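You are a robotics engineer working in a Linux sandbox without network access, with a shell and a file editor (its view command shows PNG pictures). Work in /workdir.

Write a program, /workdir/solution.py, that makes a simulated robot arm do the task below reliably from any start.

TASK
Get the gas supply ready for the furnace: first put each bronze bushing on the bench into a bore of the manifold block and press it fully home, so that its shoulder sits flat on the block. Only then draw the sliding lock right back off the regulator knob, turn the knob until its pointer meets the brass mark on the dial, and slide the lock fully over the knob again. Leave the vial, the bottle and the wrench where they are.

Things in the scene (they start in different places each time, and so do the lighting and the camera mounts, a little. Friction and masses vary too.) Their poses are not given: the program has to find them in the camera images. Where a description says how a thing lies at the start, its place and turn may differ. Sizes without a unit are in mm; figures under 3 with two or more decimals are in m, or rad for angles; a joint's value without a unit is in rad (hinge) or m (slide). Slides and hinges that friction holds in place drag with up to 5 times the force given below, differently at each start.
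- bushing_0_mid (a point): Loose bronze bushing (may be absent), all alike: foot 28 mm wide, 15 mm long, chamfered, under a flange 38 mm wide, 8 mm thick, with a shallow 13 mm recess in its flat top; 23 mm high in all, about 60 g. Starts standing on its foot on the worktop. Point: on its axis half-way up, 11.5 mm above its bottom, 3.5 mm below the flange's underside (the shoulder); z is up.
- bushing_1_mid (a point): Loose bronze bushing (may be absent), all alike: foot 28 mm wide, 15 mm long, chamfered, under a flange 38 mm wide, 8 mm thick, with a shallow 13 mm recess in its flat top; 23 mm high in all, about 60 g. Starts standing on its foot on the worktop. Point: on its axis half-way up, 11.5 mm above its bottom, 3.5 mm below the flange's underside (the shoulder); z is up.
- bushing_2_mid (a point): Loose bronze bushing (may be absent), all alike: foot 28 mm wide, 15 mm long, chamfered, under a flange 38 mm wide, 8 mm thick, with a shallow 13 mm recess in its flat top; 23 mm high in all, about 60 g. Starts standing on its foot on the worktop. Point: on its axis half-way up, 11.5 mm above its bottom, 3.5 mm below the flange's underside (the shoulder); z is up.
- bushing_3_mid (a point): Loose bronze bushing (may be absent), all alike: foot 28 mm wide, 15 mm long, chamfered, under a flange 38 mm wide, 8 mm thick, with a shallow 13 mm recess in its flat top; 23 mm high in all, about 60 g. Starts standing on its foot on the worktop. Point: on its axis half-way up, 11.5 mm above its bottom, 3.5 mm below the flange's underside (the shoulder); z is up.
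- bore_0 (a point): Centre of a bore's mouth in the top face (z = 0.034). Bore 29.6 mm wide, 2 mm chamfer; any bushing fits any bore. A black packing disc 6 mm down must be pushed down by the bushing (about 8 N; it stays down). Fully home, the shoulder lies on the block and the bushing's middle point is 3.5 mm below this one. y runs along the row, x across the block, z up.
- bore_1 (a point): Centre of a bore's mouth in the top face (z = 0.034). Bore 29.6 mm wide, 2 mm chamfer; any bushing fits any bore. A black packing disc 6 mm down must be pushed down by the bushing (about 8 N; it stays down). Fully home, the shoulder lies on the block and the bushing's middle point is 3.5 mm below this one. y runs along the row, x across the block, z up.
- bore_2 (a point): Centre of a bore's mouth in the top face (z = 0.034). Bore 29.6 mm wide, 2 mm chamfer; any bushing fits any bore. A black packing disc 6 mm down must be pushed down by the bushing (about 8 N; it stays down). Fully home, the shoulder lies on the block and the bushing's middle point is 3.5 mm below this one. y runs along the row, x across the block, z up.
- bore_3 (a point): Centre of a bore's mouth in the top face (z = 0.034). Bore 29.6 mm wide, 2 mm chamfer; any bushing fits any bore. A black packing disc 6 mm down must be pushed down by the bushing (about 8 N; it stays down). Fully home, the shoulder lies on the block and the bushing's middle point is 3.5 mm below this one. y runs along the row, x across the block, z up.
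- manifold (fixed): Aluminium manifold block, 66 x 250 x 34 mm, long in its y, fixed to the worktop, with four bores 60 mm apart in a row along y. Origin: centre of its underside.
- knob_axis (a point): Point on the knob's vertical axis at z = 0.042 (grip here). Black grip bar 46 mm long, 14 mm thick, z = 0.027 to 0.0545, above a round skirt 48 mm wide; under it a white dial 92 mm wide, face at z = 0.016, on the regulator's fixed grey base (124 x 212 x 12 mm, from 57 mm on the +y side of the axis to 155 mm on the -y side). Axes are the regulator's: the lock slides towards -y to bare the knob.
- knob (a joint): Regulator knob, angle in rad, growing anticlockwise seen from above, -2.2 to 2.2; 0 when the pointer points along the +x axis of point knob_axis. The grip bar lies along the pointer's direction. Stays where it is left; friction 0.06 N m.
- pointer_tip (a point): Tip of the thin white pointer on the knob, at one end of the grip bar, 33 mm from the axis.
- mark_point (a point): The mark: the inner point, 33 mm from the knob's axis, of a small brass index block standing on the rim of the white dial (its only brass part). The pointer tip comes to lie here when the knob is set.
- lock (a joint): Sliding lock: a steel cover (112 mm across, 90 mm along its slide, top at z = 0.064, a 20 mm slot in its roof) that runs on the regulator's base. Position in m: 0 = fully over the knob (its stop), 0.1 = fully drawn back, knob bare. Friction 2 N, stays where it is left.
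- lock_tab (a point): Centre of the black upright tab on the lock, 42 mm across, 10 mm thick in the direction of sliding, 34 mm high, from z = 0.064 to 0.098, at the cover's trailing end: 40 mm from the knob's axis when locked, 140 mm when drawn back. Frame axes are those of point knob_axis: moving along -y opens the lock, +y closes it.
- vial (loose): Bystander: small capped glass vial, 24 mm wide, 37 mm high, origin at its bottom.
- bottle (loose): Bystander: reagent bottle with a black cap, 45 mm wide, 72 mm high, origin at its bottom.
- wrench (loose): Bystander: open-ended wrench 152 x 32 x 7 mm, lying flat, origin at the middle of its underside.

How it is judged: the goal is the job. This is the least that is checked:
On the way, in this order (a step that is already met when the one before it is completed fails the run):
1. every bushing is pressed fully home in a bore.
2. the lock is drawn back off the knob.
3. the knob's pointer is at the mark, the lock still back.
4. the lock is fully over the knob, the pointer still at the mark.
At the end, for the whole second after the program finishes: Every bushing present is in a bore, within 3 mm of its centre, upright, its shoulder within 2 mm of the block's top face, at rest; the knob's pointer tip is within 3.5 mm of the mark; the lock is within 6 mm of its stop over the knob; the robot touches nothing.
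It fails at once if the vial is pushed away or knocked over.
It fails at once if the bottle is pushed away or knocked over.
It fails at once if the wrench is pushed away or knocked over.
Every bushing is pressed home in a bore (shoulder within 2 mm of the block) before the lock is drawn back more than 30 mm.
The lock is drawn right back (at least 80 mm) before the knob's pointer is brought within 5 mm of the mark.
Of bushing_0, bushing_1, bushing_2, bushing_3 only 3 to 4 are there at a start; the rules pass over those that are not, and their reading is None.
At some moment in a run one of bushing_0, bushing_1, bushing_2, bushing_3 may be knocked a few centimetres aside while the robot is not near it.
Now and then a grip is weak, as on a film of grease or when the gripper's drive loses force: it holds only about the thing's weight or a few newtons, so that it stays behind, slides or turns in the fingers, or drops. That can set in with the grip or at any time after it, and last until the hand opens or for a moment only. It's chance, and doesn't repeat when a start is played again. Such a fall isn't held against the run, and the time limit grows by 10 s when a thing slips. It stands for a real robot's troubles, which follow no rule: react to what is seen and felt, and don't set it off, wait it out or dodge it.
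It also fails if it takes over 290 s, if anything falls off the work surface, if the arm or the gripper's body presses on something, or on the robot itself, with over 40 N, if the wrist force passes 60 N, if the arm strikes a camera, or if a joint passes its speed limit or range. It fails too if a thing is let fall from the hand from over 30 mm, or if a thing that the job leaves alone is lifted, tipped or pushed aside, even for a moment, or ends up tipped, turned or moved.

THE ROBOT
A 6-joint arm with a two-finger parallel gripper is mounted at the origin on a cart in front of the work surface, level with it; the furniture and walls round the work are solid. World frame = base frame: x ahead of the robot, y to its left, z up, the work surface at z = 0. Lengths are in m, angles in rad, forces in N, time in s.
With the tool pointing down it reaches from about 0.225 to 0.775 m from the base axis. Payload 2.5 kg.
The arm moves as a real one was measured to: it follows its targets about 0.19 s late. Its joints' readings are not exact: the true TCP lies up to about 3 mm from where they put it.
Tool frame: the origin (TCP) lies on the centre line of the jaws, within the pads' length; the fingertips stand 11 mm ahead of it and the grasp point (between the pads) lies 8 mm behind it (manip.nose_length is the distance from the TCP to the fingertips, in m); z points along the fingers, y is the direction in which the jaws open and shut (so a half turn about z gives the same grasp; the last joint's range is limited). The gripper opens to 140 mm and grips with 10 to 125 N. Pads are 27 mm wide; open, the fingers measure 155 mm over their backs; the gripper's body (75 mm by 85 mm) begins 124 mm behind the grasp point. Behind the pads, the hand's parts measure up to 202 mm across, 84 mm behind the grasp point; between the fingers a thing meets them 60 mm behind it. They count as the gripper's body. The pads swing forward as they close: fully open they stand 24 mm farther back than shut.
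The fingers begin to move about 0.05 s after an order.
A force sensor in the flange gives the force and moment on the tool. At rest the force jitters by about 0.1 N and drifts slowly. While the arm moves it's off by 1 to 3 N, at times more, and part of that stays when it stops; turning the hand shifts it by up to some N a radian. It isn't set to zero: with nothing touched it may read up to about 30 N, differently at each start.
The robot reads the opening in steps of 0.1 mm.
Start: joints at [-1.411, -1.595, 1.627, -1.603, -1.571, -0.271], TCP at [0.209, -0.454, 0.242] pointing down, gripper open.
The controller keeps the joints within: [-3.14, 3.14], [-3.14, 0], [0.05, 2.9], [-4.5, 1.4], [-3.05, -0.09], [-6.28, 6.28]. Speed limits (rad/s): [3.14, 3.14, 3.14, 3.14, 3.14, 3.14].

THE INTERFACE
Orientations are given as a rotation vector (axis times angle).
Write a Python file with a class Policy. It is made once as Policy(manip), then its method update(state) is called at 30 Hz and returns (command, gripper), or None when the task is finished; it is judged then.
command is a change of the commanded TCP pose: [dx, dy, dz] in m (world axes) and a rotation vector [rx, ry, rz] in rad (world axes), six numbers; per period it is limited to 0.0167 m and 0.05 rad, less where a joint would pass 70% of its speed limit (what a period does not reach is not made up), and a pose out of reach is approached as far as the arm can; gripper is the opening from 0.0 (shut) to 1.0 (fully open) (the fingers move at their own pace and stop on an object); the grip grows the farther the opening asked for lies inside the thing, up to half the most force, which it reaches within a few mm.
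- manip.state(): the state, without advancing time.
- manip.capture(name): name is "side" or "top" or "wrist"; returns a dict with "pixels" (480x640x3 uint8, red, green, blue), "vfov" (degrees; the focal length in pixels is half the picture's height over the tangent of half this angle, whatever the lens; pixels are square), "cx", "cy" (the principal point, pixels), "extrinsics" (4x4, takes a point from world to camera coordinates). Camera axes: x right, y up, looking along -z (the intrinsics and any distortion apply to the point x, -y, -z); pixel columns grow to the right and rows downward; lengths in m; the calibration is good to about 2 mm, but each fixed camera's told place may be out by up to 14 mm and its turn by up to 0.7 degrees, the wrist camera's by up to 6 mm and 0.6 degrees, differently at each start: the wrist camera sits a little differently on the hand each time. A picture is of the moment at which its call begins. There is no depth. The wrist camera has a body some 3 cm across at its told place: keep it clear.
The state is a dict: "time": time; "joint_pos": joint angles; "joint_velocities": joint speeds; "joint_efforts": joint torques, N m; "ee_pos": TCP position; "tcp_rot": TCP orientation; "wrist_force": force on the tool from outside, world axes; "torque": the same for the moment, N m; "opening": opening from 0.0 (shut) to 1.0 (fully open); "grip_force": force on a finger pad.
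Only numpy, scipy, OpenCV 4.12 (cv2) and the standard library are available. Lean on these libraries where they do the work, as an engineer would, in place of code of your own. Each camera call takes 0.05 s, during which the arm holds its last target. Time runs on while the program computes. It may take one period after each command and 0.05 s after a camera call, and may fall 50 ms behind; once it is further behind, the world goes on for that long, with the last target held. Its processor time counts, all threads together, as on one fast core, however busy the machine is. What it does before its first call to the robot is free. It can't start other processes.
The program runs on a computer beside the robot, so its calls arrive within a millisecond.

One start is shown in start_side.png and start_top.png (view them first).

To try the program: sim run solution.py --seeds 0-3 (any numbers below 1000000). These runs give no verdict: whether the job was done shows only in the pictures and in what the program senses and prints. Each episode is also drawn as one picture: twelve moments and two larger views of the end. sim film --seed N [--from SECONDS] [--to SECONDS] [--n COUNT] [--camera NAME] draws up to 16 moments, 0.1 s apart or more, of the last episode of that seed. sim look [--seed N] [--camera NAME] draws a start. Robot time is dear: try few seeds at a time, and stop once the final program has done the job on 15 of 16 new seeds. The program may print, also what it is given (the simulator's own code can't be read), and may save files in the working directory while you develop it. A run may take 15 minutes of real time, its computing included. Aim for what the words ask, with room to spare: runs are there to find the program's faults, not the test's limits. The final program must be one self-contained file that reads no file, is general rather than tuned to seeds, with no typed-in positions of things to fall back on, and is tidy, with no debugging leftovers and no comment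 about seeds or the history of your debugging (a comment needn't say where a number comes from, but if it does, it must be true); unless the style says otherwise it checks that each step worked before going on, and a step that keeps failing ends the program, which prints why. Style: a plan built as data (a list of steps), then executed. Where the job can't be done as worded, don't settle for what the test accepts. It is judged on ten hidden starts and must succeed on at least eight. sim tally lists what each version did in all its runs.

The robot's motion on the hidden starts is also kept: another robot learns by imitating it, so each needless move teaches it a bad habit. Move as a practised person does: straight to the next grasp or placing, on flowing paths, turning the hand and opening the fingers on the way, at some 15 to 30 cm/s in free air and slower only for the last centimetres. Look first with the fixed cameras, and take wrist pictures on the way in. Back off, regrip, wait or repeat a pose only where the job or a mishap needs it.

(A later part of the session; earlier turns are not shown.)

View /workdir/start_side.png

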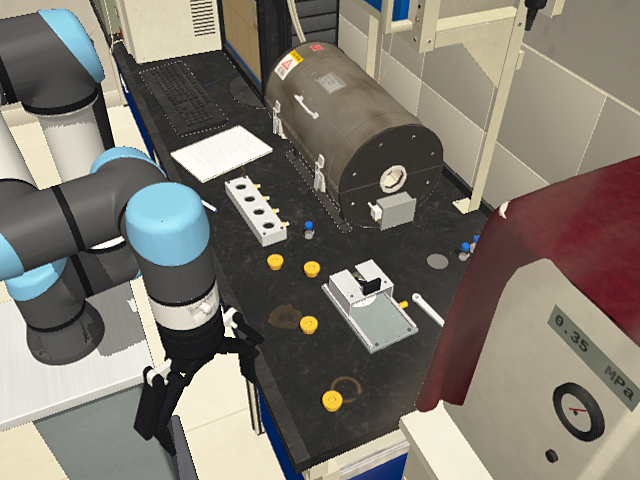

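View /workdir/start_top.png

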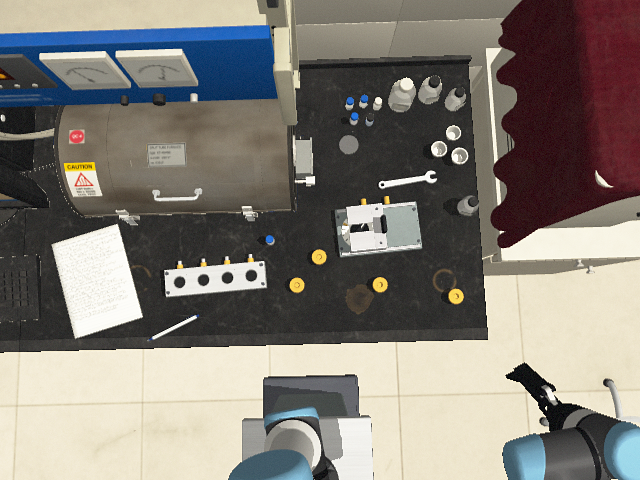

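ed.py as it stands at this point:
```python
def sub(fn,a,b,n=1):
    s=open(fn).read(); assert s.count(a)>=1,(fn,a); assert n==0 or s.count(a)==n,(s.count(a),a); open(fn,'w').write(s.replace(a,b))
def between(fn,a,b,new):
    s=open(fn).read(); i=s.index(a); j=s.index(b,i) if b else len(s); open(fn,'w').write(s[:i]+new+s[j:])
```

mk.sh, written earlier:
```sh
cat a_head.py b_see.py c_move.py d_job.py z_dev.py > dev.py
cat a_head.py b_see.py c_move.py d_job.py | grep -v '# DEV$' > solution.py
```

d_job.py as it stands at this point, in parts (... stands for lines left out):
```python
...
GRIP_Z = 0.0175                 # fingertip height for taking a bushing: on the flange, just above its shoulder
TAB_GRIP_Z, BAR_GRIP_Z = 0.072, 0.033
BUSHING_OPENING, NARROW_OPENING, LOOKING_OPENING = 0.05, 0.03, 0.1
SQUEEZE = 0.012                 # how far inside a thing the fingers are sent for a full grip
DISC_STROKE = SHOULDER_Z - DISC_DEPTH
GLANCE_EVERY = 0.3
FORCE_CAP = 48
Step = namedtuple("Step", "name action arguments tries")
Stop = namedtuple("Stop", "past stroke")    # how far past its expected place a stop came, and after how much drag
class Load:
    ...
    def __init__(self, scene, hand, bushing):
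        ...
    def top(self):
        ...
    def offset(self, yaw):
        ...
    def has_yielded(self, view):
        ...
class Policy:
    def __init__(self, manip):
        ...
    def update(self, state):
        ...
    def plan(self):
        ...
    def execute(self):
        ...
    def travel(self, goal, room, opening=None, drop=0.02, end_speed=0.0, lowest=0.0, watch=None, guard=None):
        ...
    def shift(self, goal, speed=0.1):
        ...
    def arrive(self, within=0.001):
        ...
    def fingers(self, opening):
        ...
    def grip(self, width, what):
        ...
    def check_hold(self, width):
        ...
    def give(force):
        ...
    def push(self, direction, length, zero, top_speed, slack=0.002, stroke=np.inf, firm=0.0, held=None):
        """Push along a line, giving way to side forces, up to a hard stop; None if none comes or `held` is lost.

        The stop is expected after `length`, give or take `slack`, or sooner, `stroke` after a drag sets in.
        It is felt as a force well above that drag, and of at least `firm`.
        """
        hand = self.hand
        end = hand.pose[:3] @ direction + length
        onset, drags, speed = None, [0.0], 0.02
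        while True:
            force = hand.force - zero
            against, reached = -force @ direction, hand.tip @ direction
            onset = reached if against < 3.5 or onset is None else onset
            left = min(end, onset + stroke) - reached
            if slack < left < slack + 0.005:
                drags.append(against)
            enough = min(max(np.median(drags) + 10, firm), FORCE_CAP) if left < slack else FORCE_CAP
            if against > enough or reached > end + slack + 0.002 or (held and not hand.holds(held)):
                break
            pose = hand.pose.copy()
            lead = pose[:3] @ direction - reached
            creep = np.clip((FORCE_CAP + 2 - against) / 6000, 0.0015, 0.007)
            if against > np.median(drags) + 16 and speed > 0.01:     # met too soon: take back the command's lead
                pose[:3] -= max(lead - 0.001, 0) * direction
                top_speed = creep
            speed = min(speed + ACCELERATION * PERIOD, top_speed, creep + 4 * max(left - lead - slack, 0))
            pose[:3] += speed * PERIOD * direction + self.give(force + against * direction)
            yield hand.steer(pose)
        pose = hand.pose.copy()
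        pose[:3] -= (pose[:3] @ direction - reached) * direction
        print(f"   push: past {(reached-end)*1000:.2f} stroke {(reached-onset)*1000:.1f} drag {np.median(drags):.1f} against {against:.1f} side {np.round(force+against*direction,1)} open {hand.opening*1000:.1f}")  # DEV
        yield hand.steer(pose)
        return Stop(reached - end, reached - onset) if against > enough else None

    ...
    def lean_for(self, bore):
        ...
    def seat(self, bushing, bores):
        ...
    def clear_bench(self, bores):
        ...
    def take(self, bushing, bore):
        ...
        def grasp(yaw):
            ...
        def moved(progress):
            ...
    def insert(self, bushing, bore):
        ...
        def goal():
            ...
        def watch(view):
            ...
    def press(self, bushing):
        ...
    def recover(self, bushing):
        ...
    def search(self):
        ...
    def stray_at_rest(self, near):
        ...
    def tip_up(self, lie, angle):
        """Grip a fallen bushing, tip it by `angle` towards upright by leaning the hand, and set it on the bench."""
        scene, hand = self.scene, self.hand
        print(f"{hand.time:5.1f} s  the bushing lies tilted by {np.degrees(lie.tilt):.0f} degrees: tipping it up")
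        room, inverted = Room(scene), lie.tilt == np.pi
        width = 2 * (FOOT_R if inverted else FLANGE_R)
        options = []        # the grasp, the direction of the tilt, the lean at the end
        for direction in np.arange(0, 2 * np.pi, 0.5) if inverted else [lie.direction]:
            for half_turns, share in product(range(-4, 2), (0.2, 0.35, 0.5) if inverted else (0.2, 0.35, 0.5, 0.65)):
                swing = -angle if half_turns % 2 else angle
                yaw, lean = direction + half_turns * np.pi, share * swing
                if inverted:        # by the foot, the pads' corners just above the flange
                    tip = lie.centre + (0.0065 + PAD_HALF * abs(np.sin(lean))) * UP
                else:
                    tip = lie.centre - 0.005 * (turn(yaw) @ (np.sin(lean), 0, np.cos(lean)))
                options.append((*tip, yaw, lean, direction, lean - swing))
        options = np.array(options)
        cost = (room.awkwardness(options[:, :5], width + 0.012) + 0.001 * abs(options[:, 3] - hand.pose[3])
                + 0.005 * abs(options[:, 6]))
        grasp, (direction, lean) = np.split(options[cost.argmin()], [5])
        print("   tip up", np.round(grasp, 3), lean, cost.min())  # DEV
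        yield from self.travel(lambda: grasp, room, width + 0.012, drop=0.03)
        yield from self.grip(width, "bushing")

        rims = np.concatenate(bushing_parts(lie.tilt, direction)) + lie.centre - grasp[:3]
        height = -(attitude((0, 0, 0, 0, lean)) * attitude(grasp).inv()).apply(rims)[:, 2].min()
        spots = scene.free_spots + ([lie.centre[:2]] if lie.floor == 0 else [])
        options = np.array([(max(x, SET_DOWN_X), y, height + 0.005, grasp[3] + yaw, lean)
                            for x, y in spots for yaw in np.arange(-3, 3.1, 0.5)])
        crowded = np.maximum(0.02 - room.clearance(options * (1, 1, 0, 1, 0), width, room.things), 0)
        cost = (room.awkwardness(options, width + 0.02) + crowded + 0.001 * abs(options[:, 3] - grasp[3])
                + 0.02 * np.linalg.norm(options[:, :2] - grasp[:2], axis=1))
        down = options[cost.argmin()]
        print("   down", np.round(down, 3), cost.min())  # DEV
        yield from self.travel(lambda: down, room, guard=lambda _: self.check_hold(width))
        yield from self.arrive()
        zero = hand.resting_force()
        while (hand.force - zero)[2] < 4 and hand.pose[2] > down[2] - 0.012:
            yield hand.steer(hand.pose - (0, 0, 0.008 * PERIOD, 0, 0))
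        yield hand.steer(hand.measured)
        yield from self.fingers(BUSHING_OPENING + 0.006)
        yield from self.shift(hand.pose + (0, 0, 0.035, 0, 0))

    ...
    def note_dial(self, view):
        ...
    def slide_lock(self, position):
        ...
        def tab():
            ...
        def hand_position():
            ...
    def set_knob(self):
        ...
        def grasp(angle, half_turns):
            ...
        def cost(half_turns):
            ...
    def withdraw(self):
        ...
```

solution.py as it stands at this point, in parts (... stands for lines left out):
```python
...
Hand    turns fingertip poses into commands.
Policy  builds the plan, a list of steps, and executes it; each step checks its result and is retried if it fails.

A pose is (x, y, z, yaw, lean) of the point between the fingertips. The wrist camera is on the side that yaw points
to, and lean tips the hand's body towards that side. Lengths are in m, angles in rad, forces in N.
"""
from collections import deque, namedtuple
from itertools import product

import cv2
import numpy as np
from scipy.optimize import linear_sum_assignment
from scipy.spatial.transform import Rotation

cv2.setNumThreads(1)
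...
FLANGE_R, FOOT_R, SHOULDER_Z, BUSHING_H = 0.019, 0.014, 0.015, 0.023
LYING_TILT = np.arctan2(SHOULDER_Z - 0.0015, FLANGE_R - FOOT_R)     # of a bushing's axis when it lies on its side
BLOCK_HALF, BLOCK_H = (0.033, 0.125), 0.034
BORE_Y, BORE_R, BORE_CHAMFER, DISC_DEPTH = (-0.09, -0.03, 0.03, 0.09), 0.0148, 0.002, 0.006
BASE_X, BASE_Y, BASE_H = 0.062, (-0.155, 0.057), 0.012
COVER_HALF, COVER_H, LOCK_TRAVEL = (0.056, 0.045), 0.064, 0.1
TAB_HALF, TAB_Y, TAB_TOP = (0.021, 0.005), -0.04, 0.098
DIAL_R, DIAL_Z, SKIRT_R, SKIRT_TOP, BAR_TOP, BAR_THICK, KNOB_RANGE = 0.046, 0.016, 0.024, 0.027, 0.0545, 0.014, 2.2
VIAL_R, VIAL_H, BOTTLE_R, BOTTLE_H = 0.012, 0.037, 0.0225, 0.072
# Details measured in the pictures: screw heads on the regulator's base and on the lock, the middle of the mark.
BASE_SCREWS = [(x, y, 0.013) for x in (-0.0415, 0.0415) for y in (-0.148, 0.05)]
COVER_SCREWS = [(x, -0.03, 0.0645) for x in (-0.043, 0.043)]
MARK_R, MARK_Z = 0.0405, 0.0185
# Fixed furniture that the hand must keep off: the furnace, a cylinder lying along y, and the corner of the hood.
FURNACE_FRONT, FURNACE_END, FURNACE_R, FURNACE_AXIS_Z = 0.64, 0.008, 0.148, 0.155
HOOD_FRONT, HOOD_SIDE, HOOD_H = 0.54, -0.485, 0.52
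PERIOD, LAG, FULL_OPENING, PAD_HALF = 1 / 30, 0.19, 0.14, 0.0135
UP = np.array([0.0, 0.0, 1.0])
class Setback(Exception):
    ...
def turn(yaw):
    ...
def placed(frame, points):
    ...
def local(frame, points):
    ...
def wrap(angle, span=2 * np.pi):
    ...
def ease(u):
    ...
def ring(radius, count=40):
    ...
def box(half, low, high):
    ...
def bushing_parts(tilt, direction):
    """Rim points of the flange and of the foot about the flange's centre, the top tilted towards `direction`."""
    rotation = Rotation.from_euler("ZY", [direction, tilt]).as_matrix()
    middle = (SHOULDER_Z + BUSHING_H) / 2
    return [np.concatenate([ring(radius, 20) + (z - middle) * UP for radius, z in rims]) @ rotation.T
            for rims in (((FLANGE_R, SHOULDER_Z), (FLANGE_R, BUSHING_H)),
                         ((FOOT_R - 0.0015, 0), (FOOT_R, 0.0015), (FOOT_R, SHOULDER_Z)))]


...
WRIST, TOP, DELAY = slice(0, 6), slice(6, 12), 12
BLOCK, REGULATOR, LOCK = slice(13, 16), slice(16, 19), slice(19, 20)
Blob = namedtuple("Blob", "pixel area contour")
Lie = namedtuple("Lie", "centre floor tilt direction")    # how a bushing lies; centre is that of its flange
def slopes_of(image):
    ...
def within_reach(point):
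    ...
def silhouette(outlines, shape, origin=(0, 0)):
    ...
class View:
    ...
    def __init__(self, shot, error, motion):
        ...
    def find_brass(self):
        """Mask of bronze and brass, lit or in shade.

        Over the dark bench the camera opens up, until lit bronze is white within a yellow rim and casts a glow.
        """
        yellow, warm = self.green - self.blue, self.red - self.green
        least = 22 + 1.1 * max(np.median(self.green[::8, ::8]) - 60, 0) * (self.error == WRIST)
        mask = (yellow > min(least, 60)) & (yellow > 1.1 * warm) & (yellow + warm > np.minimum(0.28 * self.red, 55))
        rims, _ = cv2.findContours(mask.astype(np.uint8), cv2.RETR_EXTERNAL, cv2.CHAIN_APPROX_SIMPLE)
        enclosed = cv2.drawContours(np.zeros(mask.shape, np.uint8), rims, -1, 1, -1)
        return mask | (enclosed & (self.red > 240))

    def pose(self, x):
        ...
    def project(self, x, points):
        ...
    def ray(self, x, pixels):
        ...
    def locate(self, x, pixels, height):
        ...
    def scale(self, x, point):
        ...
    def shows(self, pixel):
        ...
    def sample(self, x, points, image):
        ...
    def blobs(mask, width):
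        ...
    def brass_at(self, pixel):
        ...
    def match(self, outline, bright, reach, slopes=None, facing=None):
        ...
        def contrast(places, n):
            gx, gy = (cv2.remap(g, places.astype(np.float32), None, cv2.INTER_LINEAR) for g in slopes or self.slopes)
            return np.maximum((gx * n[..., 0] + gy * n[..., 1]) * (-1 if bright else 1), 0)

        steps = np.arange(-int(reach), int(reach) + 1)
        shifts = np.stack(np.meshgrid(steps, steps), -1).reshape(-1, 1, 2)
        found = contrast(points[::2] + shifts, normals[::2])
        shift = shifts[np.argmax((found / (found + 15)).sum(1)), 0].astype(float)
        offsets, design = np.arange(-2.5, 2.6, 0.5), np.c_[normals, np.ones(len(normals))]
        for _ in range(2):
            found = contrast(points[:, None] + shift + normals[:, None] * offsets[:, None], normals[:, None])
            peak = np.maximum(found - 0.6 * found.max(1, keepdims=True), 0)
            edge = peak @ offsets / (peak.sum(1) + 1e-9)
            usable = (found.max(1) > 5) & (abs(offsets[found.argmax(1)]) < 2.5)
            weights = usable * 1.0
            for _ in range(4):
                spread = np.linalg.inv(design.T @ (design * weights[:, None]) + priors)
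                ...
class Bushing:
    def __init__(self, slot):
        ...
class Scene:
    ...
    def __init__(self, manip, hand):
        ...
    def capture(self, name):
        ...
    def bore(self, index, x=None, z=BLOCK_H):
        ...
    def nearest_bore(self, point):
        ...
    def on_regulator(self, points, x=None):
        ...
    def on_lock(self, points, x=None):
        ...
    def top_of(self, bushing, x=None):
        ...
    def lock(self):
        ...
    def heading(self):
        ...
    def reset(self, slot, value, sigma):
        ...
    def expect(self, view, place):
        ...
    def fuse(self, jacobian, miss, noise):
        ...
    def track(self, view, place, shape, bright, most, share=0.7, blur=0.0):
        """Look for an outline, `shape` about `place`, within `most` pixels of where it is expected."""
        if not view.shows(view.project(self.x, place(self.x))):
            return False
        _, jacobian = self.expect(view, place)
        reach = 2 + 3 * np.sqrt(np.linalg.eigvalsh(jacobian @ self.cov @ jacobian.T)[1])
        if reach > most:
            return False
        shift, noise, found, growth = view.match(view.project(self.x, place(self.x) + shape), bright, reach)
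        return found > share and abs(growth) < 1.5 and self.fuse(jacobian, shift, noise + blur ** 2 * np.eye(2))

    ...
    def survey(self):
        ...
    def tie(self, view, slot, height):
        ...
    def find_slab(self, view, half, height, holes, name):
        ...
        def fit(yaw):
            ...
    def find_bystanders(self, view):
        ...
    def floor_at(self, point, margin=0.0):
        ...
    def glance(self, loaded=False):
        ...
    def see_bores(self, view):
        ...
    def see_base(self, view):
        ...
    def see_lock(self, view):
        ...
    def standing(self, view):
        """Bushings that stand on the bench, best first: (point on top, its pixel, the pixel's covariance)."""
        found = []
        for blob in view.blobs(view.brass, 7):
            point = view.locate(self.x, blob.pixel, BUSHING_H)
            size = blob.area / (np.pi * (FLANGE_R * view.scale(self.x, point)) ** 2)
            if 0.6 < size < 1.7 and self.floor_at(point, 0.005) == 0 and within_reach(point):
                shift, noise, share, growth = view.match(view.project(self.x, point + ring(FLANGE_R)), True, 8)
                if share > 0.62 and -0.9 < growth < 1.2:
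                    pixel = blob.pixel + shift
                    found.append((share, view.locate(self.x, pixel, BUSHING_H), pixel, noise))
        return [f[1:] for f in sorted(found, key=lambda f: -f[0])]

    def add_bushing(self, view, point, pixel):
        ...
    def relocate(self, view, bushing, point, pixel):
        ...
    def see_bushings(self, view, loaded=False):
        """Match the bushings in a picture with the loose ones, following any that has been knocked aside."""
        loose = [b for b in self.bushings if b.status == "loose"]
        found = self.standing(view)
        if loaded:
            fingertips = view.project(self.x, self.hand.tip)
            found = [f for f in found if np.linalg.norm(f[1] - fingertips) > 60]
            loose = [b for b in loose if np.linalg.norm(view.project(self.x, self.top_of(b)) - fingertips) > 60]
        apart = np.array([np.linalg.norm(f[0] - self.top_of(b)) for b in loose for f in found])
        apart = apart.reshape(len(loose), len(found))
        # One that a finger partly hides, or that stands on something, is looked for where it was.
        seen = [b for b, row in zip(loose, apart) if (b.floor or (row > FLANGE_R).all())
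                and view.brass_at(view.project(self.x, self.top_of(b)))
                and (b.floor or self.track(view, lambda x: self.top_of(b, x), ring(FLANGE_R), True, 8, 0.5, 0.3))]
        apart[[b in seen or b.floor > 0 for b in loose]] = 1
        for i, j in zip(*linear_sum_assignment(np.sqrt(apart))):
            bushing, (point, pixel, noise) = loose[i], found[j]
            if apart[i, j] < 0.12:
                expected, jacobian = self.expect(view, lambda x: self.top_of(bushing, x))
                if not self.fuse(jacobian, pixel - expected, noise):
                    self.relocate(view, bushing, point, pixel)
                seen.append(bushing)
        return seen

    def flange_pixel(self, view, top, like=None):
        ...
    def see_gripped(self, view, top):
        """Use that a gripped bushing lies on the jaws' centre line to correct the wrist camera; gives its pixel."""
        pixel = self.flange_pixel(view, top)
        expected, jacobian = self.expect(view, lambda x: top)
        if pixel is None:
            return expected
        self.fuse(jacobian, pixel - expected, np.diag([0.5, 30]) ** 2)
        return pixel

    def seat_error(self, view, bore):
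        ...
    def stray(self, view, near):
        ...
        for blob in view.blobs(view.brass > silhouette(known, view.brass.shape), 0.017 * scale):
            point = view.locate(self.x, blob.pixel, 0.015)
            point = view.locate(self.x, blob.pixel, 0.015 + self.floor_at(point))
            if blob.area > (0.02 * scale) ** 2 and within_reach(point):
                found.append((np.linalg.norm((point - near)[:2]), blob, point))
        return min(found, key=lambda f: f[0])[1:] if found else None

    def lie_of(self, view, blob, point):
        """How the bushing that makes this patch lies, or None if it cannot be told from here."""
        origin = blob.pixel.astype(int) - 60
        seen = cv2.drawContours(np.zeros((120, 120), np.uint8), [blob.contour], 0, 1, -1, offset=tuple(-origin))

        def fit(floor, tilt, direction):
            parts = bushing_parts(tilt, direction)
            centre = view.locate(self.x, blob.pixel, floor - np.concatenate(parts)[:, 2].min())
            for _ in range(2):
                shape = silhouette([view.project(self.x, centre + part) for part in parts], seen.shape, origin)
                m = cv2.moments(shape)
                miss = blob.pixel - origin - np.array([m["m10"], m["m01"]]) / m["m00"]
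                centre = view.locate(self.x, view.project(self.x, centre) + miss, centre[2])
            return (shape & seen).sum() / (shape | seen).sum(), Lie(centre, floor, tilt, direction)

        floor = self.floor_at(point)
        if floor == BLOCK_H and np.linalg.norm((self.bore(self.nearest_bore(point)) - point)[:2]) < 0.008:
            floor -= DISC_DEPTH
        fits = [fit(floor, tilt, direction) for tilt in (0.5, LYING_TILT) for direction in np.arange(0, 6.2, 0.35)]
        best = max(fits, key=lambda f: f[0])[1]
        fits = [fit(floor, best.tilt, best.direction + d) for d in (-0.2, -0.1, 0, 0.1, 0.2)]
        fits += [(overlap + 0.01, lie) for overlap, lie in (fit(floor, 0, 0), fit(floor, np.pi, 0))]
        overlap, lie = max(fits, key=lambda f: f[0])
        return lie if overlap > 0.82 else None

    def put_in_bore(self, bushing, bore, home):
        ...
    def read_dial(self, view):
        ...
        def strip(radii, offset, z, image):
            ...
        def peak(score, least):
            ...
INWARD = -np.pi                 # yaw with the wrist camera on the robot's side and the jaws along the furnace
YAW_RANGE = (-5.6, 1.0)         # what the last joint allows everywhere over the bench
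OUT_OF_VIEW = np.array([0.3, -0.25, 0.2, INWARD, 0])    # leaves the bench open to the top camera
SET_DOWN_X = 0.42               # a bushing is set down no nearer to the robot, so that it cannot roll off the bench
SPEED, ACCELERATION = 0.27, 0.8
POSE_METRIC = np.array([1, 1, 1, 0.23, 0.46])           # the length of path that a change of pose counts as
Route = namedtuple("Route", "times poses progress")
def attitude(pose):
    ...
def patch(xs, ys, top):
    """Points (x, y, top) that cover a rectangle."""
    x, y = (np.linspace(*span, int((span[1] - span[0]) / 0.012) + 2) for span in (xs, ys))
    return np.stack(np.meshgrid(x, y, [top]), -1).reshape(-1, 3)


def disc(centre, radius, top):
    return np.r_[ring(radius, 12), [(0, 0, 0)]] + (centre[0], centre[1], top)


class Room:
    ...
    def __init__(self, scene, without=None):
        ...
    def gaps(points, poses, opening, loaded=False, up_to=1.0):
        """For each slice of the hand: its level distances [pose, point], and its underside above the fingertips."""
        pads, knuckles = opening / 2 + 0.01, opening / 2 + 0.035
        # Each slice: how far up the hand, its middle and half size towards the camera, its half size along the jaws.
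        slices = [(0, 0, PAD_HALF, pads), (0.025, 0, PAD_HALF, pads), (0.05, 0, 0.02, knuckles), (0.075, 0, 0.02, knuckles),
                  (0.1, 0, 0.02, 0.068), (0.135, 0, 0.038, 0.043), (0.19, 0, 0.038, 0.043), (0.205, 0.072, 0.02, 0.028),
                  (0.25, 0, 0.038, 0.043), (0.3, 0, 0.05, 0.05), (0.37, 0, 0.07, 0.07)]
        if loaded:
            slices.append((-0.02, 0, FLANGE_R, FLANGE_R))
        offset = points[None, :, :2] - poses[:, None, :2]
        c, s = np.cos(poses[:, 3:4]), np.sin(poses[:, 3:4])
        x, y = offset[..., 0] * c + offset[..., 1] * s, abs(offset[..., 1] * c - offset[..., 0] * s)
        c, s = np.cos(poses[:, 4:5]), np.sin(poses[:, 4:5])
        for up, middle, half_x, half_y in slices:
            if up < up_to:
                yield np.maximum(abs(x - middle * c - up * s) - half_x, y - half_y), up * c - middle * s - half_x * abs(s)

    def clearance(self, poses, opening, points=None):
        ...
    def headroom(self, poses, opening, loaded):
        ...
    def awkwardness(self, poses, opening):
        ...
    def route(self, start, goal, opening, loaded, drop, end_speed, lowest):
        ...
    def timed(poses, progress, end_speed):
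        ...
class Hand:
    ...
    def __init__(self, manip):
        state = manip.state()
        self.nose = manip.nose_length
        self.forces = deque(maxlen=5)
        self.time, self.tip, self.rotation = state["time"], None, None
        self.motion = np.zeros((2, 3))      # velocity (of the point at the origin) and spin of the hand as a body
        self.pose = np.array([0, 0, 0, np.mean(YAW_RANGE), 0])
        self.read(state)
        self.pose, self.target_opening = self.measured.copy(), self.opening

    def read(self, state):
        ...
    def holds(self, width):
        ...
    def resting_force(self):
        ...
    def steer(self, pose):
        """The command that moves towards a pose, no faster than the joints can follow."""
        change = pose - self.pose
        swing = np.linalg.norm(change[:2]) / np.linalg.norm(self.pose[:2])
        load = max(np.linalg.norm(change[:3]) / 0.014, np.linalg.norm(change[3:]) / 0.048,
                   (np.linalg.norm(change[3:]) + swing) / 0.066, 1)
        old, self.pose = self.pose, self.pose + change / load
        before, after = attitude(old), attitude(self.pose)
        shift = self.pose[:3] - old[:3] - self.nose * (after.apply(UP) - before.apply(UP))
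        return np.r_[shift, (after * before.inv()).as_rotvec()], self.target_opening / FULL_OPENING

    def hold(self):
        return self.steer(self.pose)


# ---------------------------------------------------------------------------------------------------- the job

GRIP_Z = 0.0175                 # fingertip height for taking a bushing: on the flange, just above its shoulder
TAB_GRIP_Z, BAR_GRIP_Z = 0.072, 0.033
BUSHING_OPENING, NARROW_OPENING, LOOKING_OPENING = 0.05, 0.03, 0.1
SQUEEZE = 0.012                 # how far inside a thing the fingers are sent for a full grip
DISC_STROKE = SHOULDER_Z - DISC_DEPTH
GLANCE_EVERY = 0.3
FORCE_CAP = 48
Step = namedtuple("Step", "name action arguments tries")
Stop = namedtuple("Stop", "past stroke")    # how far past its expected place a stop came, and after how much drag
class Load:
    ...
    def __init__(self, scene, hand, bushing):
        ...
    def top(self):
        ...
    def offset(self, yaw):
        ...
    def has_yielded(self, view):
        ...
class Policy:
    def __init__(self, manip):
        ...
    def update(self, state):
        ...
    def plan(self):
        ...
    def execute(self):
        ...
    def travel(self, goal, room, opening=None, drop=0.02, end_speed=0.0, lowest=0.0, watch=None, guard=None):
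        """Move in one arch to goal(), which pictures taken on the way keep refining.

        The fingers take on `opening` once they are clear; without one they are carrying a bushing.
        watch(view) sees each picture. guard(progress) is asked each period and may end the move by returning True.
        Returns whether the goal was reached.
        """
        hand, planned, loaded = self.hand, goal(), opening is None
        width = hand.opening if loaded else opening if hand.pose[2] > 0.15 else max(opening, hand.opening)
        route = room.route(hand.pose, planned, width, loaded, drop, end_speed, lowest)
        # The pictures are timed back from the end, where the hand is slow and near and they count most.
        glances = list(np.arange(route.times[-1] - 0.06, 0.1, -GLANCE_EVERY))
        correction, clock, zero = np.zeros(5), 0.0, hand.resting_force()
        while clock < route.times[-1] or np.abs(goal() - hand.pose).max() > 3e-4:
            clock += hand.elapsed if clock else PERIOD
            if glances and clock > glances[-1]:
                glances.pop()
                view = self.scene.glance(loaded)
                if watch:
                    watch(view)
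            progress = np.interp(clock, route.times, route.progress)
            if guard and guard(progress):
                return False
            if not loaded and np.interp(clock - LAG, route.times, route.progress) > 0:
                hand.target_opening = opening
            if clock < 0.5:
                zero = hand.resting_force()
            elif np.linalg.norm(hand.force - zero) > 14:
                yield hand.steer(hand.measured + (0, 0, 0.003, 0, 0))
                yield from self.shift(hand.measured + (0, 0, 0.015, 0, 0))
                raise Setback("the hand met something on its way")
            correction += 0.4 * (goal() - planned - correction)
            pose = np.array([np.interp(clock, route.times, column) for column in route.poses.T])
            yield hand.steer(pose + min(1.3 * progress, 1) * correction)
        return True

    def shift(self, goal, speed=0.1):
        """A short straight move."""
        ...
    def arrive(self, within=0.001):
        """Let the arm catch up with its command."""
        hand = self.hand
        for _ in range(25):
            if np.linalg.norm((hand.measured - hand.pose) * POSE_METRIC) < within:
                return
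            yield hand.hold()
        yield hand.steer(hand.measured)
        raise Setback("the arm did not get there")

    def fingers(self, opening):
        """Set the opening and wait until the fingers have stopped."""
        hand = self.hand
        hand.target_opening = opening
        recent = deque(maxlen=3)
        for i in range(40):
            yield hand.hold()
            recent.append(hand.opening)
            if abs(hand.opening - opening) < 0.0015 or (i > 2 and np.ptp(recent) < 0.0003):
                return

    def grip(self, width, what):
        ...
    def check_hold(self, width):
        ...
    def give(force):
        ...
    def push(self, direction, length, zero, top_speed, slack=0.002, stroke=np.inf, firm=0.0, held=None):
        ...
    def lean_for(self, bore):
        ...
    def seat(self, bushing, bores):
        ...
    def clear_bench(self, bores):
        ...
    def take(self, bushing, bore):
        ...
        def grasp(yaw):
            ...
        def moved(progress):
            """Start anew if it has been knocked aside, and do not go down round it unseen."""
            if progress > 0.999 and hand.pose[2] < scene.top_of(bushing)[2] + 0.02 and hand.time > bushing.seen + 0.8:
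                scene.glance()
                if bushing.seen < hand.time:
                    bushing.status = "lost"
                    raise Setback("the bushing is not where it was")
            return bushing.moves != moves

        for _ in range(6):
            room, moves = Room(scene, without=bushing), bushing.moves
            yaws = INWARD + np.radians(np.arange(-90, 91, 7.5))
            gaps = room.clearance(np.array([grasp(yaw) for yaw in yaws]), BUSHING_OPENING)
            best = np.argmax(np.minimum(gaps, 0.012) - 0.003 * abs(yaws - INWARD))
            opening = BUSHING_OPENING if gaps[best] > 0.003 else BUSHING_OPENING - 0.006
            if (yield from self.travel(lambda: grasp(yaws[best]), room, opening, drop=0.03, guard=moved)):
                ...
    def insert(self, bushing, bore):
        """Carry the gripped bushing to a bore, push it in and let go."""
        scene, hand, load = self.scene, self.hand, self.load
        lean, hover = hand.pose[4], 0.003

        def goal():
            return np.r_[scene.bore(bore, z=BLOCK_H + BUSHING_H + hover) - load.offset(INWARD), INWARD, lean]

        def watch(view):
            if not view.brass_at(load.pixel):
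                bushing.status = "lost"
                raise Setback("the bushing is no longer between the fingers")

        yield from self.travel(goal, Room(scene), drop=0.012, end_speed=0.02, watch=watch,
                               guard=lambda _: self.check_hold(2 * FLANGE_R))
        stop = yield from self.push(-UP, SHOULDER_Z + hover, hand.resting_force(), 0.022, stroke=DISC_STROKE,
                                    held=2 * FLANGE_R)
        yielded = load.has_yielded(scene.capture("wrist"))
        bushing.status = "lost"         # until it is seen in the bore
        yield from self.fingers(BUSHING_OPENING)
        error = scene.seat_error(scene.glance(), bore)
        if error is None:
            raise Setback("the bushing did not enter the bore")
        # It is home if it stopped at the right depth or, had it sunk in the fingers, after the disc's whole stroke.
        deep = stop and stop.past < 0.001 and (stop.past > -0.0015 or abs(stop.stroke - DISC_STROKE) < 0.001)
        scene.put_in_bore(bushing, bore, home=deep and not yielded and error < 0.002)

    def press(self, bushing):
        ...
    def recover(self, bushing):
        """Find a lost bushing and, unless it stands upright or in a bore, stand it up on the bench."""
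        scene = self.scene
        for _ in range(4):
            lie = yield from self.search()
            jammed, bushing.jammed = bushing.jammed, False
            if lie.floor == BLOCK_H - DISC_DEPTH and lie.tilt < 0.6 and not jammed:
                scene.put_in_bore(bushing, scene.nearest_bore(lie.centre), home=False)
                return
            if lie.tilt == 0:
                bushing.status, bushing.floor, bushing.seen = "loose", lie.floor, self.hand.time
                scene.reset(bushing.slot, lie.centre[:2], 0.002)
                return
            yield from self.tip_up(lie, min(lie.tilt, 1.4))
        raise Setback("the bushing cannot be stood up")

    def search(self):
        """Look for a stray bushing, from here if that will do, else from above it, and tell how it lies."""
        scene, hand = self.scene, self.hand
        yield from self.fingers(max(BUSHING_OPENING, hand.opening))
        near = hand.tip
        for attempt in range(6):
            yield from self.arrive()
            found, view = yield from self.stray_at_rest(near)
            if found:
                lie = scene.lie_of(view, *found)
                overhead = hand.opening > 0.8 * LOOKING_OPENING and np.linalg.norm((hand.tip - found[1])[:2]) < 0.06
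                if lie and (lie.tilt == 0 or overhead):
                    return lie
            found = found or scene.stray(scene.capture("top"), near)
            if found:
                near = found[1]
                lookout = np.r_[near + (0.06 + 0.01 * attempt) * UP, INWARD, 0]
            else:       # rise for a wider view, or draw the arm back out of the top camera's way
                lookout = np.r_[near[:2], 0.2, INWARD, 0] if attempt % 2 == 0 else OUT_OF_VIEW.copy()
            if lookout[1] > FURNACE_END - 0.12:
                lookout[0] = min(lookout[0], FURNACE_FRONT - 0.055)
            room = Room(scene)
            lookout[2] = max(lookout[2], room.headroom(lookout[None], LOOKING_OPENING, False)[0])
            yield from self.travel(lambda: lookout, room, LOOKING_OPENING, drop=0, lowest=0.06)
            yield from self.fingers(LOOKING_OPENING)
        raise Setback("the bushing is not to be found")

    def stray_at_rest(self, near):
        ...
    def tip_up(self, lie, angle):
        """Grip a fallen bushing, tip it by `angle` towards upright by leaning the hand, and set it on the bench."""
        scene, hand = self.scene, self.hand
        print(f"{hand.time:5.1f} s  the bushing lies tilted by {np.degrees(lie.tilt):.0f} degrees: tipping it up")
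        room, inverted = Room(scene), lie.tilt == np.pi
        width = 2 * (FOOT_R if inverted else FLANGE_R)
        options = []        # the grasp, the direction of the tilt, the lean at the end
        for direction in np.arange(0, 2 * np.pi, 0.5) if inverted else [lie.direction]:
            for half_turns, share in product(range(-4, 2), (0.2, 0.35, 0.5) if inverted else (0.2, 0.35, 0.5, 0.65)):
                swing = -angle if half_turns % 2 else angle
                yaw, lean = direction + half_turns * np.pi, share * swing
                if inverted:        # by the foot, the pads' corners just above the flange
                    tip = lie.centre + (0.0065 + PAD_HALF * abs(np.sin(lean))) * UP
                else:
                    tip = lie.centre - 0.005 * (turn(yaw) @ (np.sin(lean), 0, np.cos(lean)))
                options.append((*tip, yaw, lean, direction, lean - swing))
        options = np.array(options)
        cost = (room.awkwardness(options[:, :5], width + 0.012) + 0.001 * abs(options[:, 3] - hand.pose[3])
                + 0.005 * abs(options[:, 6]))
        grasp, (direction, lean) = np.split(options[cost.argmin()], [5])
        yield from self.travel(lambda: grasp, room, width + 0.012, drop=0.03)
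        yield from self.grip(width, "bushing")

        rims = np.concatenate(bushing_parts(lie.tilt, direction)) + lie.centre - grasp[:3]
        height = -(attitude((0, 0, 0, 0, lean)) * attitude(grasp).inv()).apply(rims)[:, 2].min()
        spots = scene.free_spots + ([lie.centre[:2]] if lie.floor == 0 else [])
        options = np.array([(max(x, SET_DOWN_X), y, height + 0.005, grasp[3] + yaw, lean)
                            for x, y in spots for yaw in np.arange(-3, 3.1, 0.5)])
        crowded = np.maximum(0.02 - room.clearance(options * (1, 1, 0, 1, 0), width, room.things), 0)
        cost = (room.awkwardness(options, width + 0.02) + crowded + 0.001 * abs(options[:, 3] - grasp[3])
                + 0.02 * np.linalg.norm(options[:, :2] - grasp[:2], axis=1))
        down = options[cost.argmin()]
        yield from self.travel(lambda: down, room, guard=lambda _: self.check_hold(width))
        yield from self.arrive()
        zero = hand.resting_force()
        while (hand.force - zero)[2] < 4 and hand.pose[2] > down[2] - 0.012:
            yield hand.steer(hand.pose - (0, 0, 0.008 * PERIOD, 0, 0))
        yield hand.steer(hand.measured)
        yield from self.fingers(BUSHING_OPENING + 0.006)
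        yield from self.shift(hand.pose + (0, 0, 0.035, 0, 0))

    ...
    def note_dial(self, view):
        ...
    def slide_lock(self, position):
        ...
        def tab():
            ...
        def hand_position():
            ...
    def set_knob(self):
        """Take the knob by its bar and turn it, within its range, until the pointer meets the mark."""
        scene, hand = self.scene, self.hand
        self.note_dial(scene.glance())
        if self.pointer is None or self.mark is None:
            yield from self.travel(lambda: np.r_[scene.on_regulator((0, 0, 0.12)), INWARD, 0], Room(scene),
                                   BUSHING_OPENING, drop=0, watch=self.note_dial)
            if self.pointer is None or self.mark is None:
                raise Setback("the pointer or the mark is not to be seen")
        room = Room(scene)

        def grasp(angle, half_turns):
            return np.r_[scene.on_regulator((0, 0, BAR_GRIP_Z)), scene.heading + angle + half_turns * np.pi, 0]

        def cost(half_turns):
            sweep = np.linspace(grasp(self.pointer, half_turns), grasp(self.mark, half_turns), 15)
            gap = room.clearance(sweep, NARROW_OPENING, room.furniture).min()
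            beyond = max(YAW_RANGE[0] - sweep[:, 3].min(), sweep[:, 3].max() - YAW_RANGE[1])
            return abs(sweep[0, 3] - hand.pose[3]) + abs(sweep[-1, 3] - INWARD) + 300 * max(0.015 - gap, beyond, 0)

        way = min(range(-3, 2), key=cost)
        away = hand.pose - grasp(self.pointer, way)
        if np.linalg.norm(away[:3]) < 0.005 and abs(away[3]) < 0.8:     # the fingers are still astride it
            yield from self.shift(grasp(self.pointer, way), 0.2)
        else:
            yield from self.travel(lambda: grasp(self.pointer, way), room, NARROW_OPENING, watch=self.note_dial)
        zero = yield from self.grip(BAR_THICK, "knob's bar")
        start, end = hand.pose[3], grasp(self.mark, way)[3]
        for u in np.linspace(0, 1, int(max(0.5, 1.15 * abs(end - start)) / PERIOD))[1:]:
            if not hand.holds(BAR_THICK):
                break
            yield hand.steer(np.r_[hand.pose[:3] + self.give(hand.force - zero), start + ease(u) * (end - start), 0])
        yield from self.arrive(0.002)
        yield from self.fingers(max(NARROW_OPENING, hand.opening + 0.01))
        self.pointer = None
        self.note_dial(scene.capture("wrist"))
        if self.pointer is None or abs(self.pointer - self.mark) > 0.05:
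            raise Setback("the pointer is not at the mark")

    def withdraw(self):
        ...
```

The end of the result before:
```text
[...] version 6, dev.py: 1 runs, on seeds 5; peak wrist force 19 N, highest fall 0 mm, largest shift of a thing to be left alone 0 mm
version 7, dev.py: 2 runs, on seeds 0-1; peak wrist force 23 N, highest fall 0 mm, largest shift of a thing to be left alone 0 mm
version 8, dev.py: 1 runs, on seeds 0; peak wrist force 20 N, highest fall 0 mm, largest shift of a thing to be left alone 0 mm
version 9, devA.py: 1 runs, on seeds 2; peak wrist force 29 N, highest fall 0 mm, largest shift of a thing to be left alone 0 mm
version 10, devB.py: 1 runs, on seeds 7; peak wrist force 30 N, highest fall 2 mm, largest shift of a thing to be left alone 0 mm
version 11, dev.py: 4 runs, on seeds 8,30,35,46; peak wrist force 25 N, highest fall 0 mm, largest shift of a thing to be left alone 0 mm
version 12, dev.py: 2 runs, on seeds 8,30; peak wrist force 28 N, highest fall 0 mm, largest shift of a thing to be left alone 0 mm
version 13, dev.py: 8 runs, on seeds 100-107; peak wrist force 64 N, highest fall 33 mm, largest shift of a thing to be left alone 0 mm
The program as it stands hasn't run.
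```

```bash
cd /workdir && cat > e20.py <<'EOF'
from ed import *
# seeing
sub('b_see.py',"(yellow > 1.1 * warm)","(yellow > 0.8 * warm)")
sub('b_see.py',"-0.9 < growth < 1.2","-0.9 < growth < 1.6")
sub('b_see.py',"abs(growth) < 1.5","abs(growth) < 1.6")
sub('b_see.py',"""        self.fuse(jacobian, pixel - expected, np.diag([0.5, 30]) ** 2)
        return pixel
""","""        self.fuse(jacobian, pixel - expected, np.diag([0.5, 30]) ** 2)
        return pixel
""")
sub('b_see.py',"""                if not self.fuse(jacobian, pixel - expected, noise):
                    self.relocate(view, bushing, point, pixel)
                seen.append(bushing)
""","""                if not self.fuse(jacobian, pixel - expected, noise):
                    if any(b.status == "lost" for b in self.bushings):      # this may be the lost one
                        continue
                    self.relocate(view, bushing, point, pixel)
                seen.append(bushing)
""")
sub('b_see.py','''    def lie_of(self, view, blob, point):
        """How the bushing that makes this patch lies, or None if it cannot be told from here."""
''','''    def upright_at(self, view, point):
        """The lie of a bushing near this point if its flange shows as a level circle at a standing one's height."""
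        floor = self.floor_at(point)
        top = view.locate(self.x, view.project(self.x, point), floor + BUSHING_H)
        shift, _, share, growth = view.match(view.project(self.x, top + ring(FLANGE_R)), True, 12)
        print("   upright", round(share, 2), round(growth, 2))  # DEV
        if floor > 0 or share < 0.55 or not -0.7 < growth < 1.6:
            return None
        top = view.locate(self.x, view.project(self.x, top) + shift, top[2])
        return Lie(top - (BUSHING_H - SHOULDER_Z) / 2 * UP, floor, 0, 0)

    def lie_of(self, view, blob, point):
        """How the bushing that makes this patch lies, from its outline; None if that fits no way of lying."""
''')
sub('b_see.py',"(overlap + 0.01, lie)","(overlap + 0.02, lie)")
# moving
sub('c_move.py',"(0.37, 0, 0.07, 0.07)","(0.37, 0, 0.06, 0.06)")
sub('c_move.py','''    """Points (x, y, top) that cover a rectangle."""
    x, y = (np.linspace(*span, int((span[1] - span[0]) / 0.012) + 2) for span in (xs, ys))
    return np.stack(np.meshgrid(x, y, [top]), -1).reshape(-1, 3)
''','''    """Points (x, y, top) that cover a rectangle, more closely along its edges."""
    def spaced(span, step):
        return np.linspace(*span, int((span[1] - span[0]) / step) + 2)

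    grids = ((spaced(xs, 0.02)[1:-1], spaced(ys, 0.02)[1:-1]), (spaced(xs, 0.005), ys), (xs, spaced(ys, 0.005)[1:-1]))
    return np.concatenate([np.stack(np.meshgrid(x, y, [top]), -1).reshape(-1, 3) for x, y in grids])
''')
sub('c_move.py',"ring(radius, 12)","ring(radius, 20)")
sub('c_move.py','''        self.pose, self.target_opening = self.measured.copy(), self.opening
''','''        self.target_opening = self.opening
        self.resync()

    def resync(self):
        """Take the arm, which must be at rest, to be where it was last sent."""
        self.pose = self.measured.copy()
        self.sent = self.tip - self.nose * self.rotation.apply(UP), self.rotation
''')
between('c_move.py','        load = max(np.linalg.norm(change[:3]) / 0.014','    def hold(self)','''        wrist = np.linalg.norm(change[:3]) + 0.45 * abs(change[4]) + 0.36 * abs(np.sin(self.pose[4]) * change[3])
        spin = np.linalg.norm(change[3:])
        self.pose = self.pose + change / max(wrist / 0.014, spin / 0.048, (spin + swing) / 0.066, 1)
        rotation = attitude(self.pose)
        tcp = self.pose[:3] - self.nose * rotation.apply(UP)
        command = np.r_[tcp - self.sent[0], (rotation * self.sent[1].inv()).as_rotvec()]
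        self.sent = tcp, rotation
        return command, self.target_opening / FULL_OPENING

''')
# job
between('d_job.py','''        def watch(view):
            if not view.brass_at''','''        stop = yield from self.push(-UP, SHOULDER_Z''','''        yield from self.travel(goal, Room(scene), drop=0.012, end_speed=0.02,
                               guard=lambda _: self.check_hold(2 * FLANGE_R))
''')
between('d_job.py','''        """Let the arm catch up with its command."""''','''    def fingers(''','''        """Let the arm catch up with its command, and make up for any motion that the controller has cut off."""
        hand, goal = self.hand, self.hand.pose
        for _ in range(2):
            for _ in range(25):
                if np.linalg.norm((hand.measured - goal) * POSE_METRIC) < within:
                    return
                yield hand.hold()
            hand.resync()
            yield from self.shift(goal)
        raise Setback("the arm did not get there")

''')
sub('d_job.py','''            yield hand.steer(pose + min(1.3 * progress, 1) * correction)
        return True
''','''            yield hand.steer(pose + min(1.3 * progress, 1) * correction)
        if not loaded:
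            hand.target_opening = opening
        return True
''')
sub('d_job.py','''            opening = BUSHING_OPENING if gaps[best] > 0.003 else BUSHING_OPENING - 0.006
''','''            gap = room.clearance(grasp(yaws[best])[None], BUSHING_OPENING, room.things)[0]
            if gap < -0.005:
                raise Setback("there is no room for the fingers beside the bushing")
            opening = BUSHING_OPENING if gap > 0.003 else BUSHING_OPENING - 0.006
''')
sub('d_job.py','''        deep = stop and stop.past < 0.001 and (stop.past > -0.0015 or abs(stop.stroke - DISC_STROKE) < 0.001)
''','''        deep = stop and (-0.0015 < stop.past < 0.001 and stop.stroke > DISC_STROKE - 0.0005
                         or stop.past < 0.0015 and abs(stop.stroke - DISC_STROKE - 0.0005) < 0.0008)
''')
sub('d_job.py','''                lie = scene.lie_of(view, *found)
                overhead = hand.opening > 0.8 * LOOKING_OPENING and np.linalg.norm((hand.tip - found[1])[:2]) < 0.06
                if lie and (lie.tilt == 0 or overhead):
                    return lie
''','''                overhead = hand.opening > 0.8 * LOOKING_OPENING and np.linalg.norm((hand.tip - found[1])[:2]) < 0.06
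                lie = scene.lie_of(view, *found) if overhead else scene.upright_at(view, found[1])
                if lie:
                    return lie
''')
between('d_job.py','''            for half_turns, share in product(''','''        print("   tip up"''','''            for half_turns in range(-4, 2):
                yaw, swing = direction + half_turns * np.pi, -angle if half_turns % 2 else angle
                # It is taken across the flange or, upside down, by the foot with the pads just above the flange.
                for lean in swing * np.array([0.2, 0.35, 0.5] if inverted else [0.2, 0.35, 0.5, 0.65]):
                    tip = ((0, 0, 0.0065 + PAD_HALF * abs(np.sin(lean))) if inverted
                           else (-0.005 * np.sin(lean), 0, -0.005 * np.cos(lean)))
                    options.append((*(lie.centre + turn(yaw) @ tip), yaw, lean, direction, lean - swing))
                # Where there is no room to lean, it is first lifted out as it lies.
                for aside in (0, -0.008, 0.008):
                    tip = (0, 0, 0.0065) if inverted else (aside, 0, -0.005)
                    options.append((*(lie.centre + turn(yaw) @ tip), yaw, 0, direction, 0))
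        options = np.array(options)
        options = options[room.clearance(options[:, :5], width + 0.012) > 0]
        if not len(options):
            raise Setback("there is no room for the hand beside the fallen bushing")
        cost = (room.awkwardness(options[:, :5], width + 0.012) + 0.001 * abs(options[:, 3] - hand.pose[3])
                + 0.005 * abs(options[:, 6]) + 0.015 * (options[:, 4] == 0))
        grasp, (direction, lean) = np.split(options[cost.argmin()], [5])
''')
sub('d_job.py',"spots = scene.free_spots + ([lie.centre[:2]] if lie.floor == 0 else [])","spots = scene.free_spots + ([lie.centre[:2]] if lie.floor == 0 and grasp[4] else [])")
sub('d_job.py',"for _ in range(4):\n            lie =","for _ in range(5):\n            lie =")
sub('a_head.py',"from itertools import product\n","")
sub('a_head.py',"DIAL_R, DIAL_Z, SKIRT_R, SKIRT_TOP, BAR_TOP, BAR_THICK, KNOB_RANGE = 0.046, 0.016, 0.024, 0.027, 0.0545, 0.014, 2.2","DIAL_R, DIAL_Z, SKIRT_R, BAR_TOP, BAR_THICK, KNOB_RANGE = 0.046, 0.016, 0.024, 0.0545, 0.014, 2.2")
sub('d_job.py','''        start, end = hand.pose[3], grasp(self.mark, way)[3]
''','''        start, end = hand.pose[3], grasp(self.mark, way)[3]
        end += 0.015 * np.sign(end - start)     # the fingers flex by about this much
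''')
EOF
python e20.py && sh mk.sh && grep -n SKIRT_TOP solution.py; grep "in hand" all.log | tail -40; grep "push: past" all.log | tail -60
```

```text
       in hand [-0.19  0.21] [-0.11  0.13  4.65]
       in hand [-0.32 -0.73] [-0.11  0.13  4.65]
       in hand [ 0.74 -0.79] [-0.11  0.13  4.65]
       in hand [ 0.01 -0.94] [-0.09  0.03  4.65]
       in hand [-0.03 -0.92] [-0.09  0.03  4.65]
       in hand [-0.19  0.01] [-0.55 -0.    4.68]
       in hand [-0.06  0.12] [-0.55 -0.    4.68]
       in hand [-0.29 -0.36] [-0.55 -0.    4.68]
       in hand [-0.35 -0.42] [-0.55 -0.    4.68]
       in hand [-1.31 -0.66] [-0.55 -0.    4.68]
       in hand [-0.03 -2.02] [-0.6   0.03  4.68]
       in hand [-0.21  0.7 ] [-0.58 -0.07  1.02]
       in hand [-0.    0.04] [-0.22  0.21  4.69]
       in hand [-0.11  0.05] [-0.22  0.21  4.69]
       in hand [-0.07  0.1 ] [-0.22  0.21  4.69]
       in hand [-0.4   0.01] [-0.22  0.21  4.69]
       in hand [ 0.   -1.14] [-0.22  0.21  4.69]
       in hand [ 0.1  -1.51] [-0.22  0.21  4.69]
       in hand [-0.06 -0.68] [0.95 0.01 4.63]
       in hand [-0.2  -0.49] [-0.31  0.17  4.53]
       in hand [-0.04 -0.73] [0.04 0.1  4.67]
       in hand [-0.15 -1.32] [ 0.19 -0.04  4.64]
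       in hand [-0.17 -1.14] [ 0.   -0.    4.72]
       in hand [-0.11 -1.22] [0.   0.01 4.72]
       in hand [-0.33 -0.82] [ 0.03 -0.11  4.7 ]
       in hand [-0.09 -0.82] [ 0.01 -0.07  4.73]
       in hand [-0.03 -0.88] [-0.03 -0.03  4.64]
       in hand [-0.1  -0.82] [-0.59  0.18  4.59]
       in hand [ 0.24 -0.96] [-0.66  0.11  4.59]
       in hand [ 0.33 -1.27] [-0.42  0.14  4.55]
       in hand [-0.33 -1.21] [-0.16 -0.06  4.68]
       in hand [-0.27 -0.87] [-0.12  0.13  4.64]
       in hand [-0.11 -0.8 ] [0.15 0.03 4.7 ]
       in hand [-0.06 -0.95] [-0.18  0.01  4.7 ]
       in hand [-0.37 -0.95] [-0.06  0.06  4.69]
       in hand [-0.06 -0.77] [-0.19  0.13  4.59]
       in hand [-0.31 -0.8 ] [-0.1   0.01  4.72]
       in hand [-0.29 -1.14] [-0.05 -0.05  4.66]
       in hand [-0.06 -0.96] [ 0.03 -0.02  4.64]
       in hand [-0.11 -0.9 ] [ 0.12 -0.    4.72]
       push: past 0.30 stroke 9.5 drag 7.3 against 19.2 side [-6.  -1.2  0. ] open 32.9
       push: past 0.90 stroke 9.8 drag 7.1 against 17.7 side [-5.9 -0.7  0. ] open 33.0
       push: past -0.14 stroke 9.7 drag 7.0 against 17.9 side [-6.5  0.6  0. ] open 32.8
       push: past 1.26 stroke 17.2 drag 4.5 against 15.1 side [-3.7  0.6  7.8] open 7.6
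       push: past 0.51 stroke 21.0 drag 3.9 against 14.5 side [-0.6  0.1  0.9] open 7.6
       push: past -0.31 stroke 9.8 drag 7.0 against 17.4 side [-4.9 -2.9  0. ] open 32.8
       push: past -0.52 stroke 9.6 drag 7.5 against 18.9 side [-7.1 -1.6  0. ] open 32.8
       push: past -0.55 stroke 9.7 drag 7.2 against 17.9 side [-6.5 -0.7  0. ] open 32.8
       push: past 0.74 stroke 98.4 drag 7.4 against 17.9 side [-2.6  0.1  9.7] open 7.6
       push: past 0.89 stroke 100.8 drag 7.4 against 18.5 side [ 1.4 -0.1 -2.4] open 7.6
       push: past -0.31 stroke 9.3 drag 7.0 against 18.5 side [-6.8 -3.   0. ] open 32.8
       push: past -0.16 stroke 9.8 drag 7.1 against 17.8 side [-6.6 -2.6  0. ] open 32.9
       push: past -0.01 stroke 9.4 drag 6.7 against 18.6 side [-7.8 -1.8  0. ] open 32.9
       push: past 0.56 stroke 81.3 drag 8.3 against 19.1 side [-3.7 -2.  12.2] open 7.7
       push: past 0.76 stroke 100.6 drag 8.2 against 18.6 side [ 3.6  1.9 -7.7] open 7.6
       push: past -0.33 stroke 9.3 drag 6.9 against 18.4 side [-6. -3.  0.] open 32.8
       push: past -0.37 stroke 9.3 drag 6.9 against 17.0 side [-5.3 -2.   0. ] open 32.8
       push: past -0.02 stroke 9.9 drag 6.8 against 17.1 side [-6.4 -1.5  0. ] open 32.8
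       push: past 1.10 stroke 84.3 drag 10.1 against 21.0 side [-3.3  0.3  8.1] open 7.6
       push: past 0.72 stroke 100.8 drag 10.0 against 20.5 side [-0.  0. -0.] open 7.6
       push: past -0.58 stroke 9.4 drag 7.0 against 18.0 side [-6.6 -2.8  0. ] open 32.8
       push: past 0.05 stroke 9.4 drag 7.3 against 17.7 side [-6.  -1.7  0. ] open 32.9
       push: past -0.61 stroke 9.4 drag 7.2 against 17.8 side [-7.1 -1.3  0. ] open 32.8
       push: past -0.26 stroke 9.7 drag 7.2 against 18.2 side [-6.9 -0.8  0. ] open 32.9
       push: past 0.70 stroke 95.3 drag 7.7 against 18.4 side [-4.7 -0.7  9.5] open 7.7
       push: past 0.71 stroke 100.7 drag 7.6 against 17.6 side [ 4.2  0.6 -4.7] open 7.6
       push: past -0.41 stroke 9.4 drag 7.9 against 18.9 side [-8.8 -2.2  0. ] open 32.8
       push: past 0.66 stroke 9.6 drag 7.3 against 19.3 side [-6.4 -2.7  0. ] open 33.0
       push: past -0.34 stroke 9.4 drag 6.6 against 17.0 side [-6.  -2.6  0. ] open 32.8
       push: past 0.45 stroke 9.8 drag 7.4 against 19.6 side [-8.5 -3.1  0. ] open 33.0
       push: past 0.18 stroke 9.6 drag 6.6 against 19.1 side [-7.9 -1.9  0. ] open 32.9
       push: past -0.29 stroke 9.5 drag 6.7 against 18.5 side [-8.1 -1.3  0. ] open 32.8
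       push: past 1.38 stroke 100.0 drag 4.7 against 15.6 side [-2.   0.4  7.6] open 7.6
       push: past 0.64 stroke 100.6 drag 5.2 against 15.5 side [-1.   0.2  2.1] open 7.6
```

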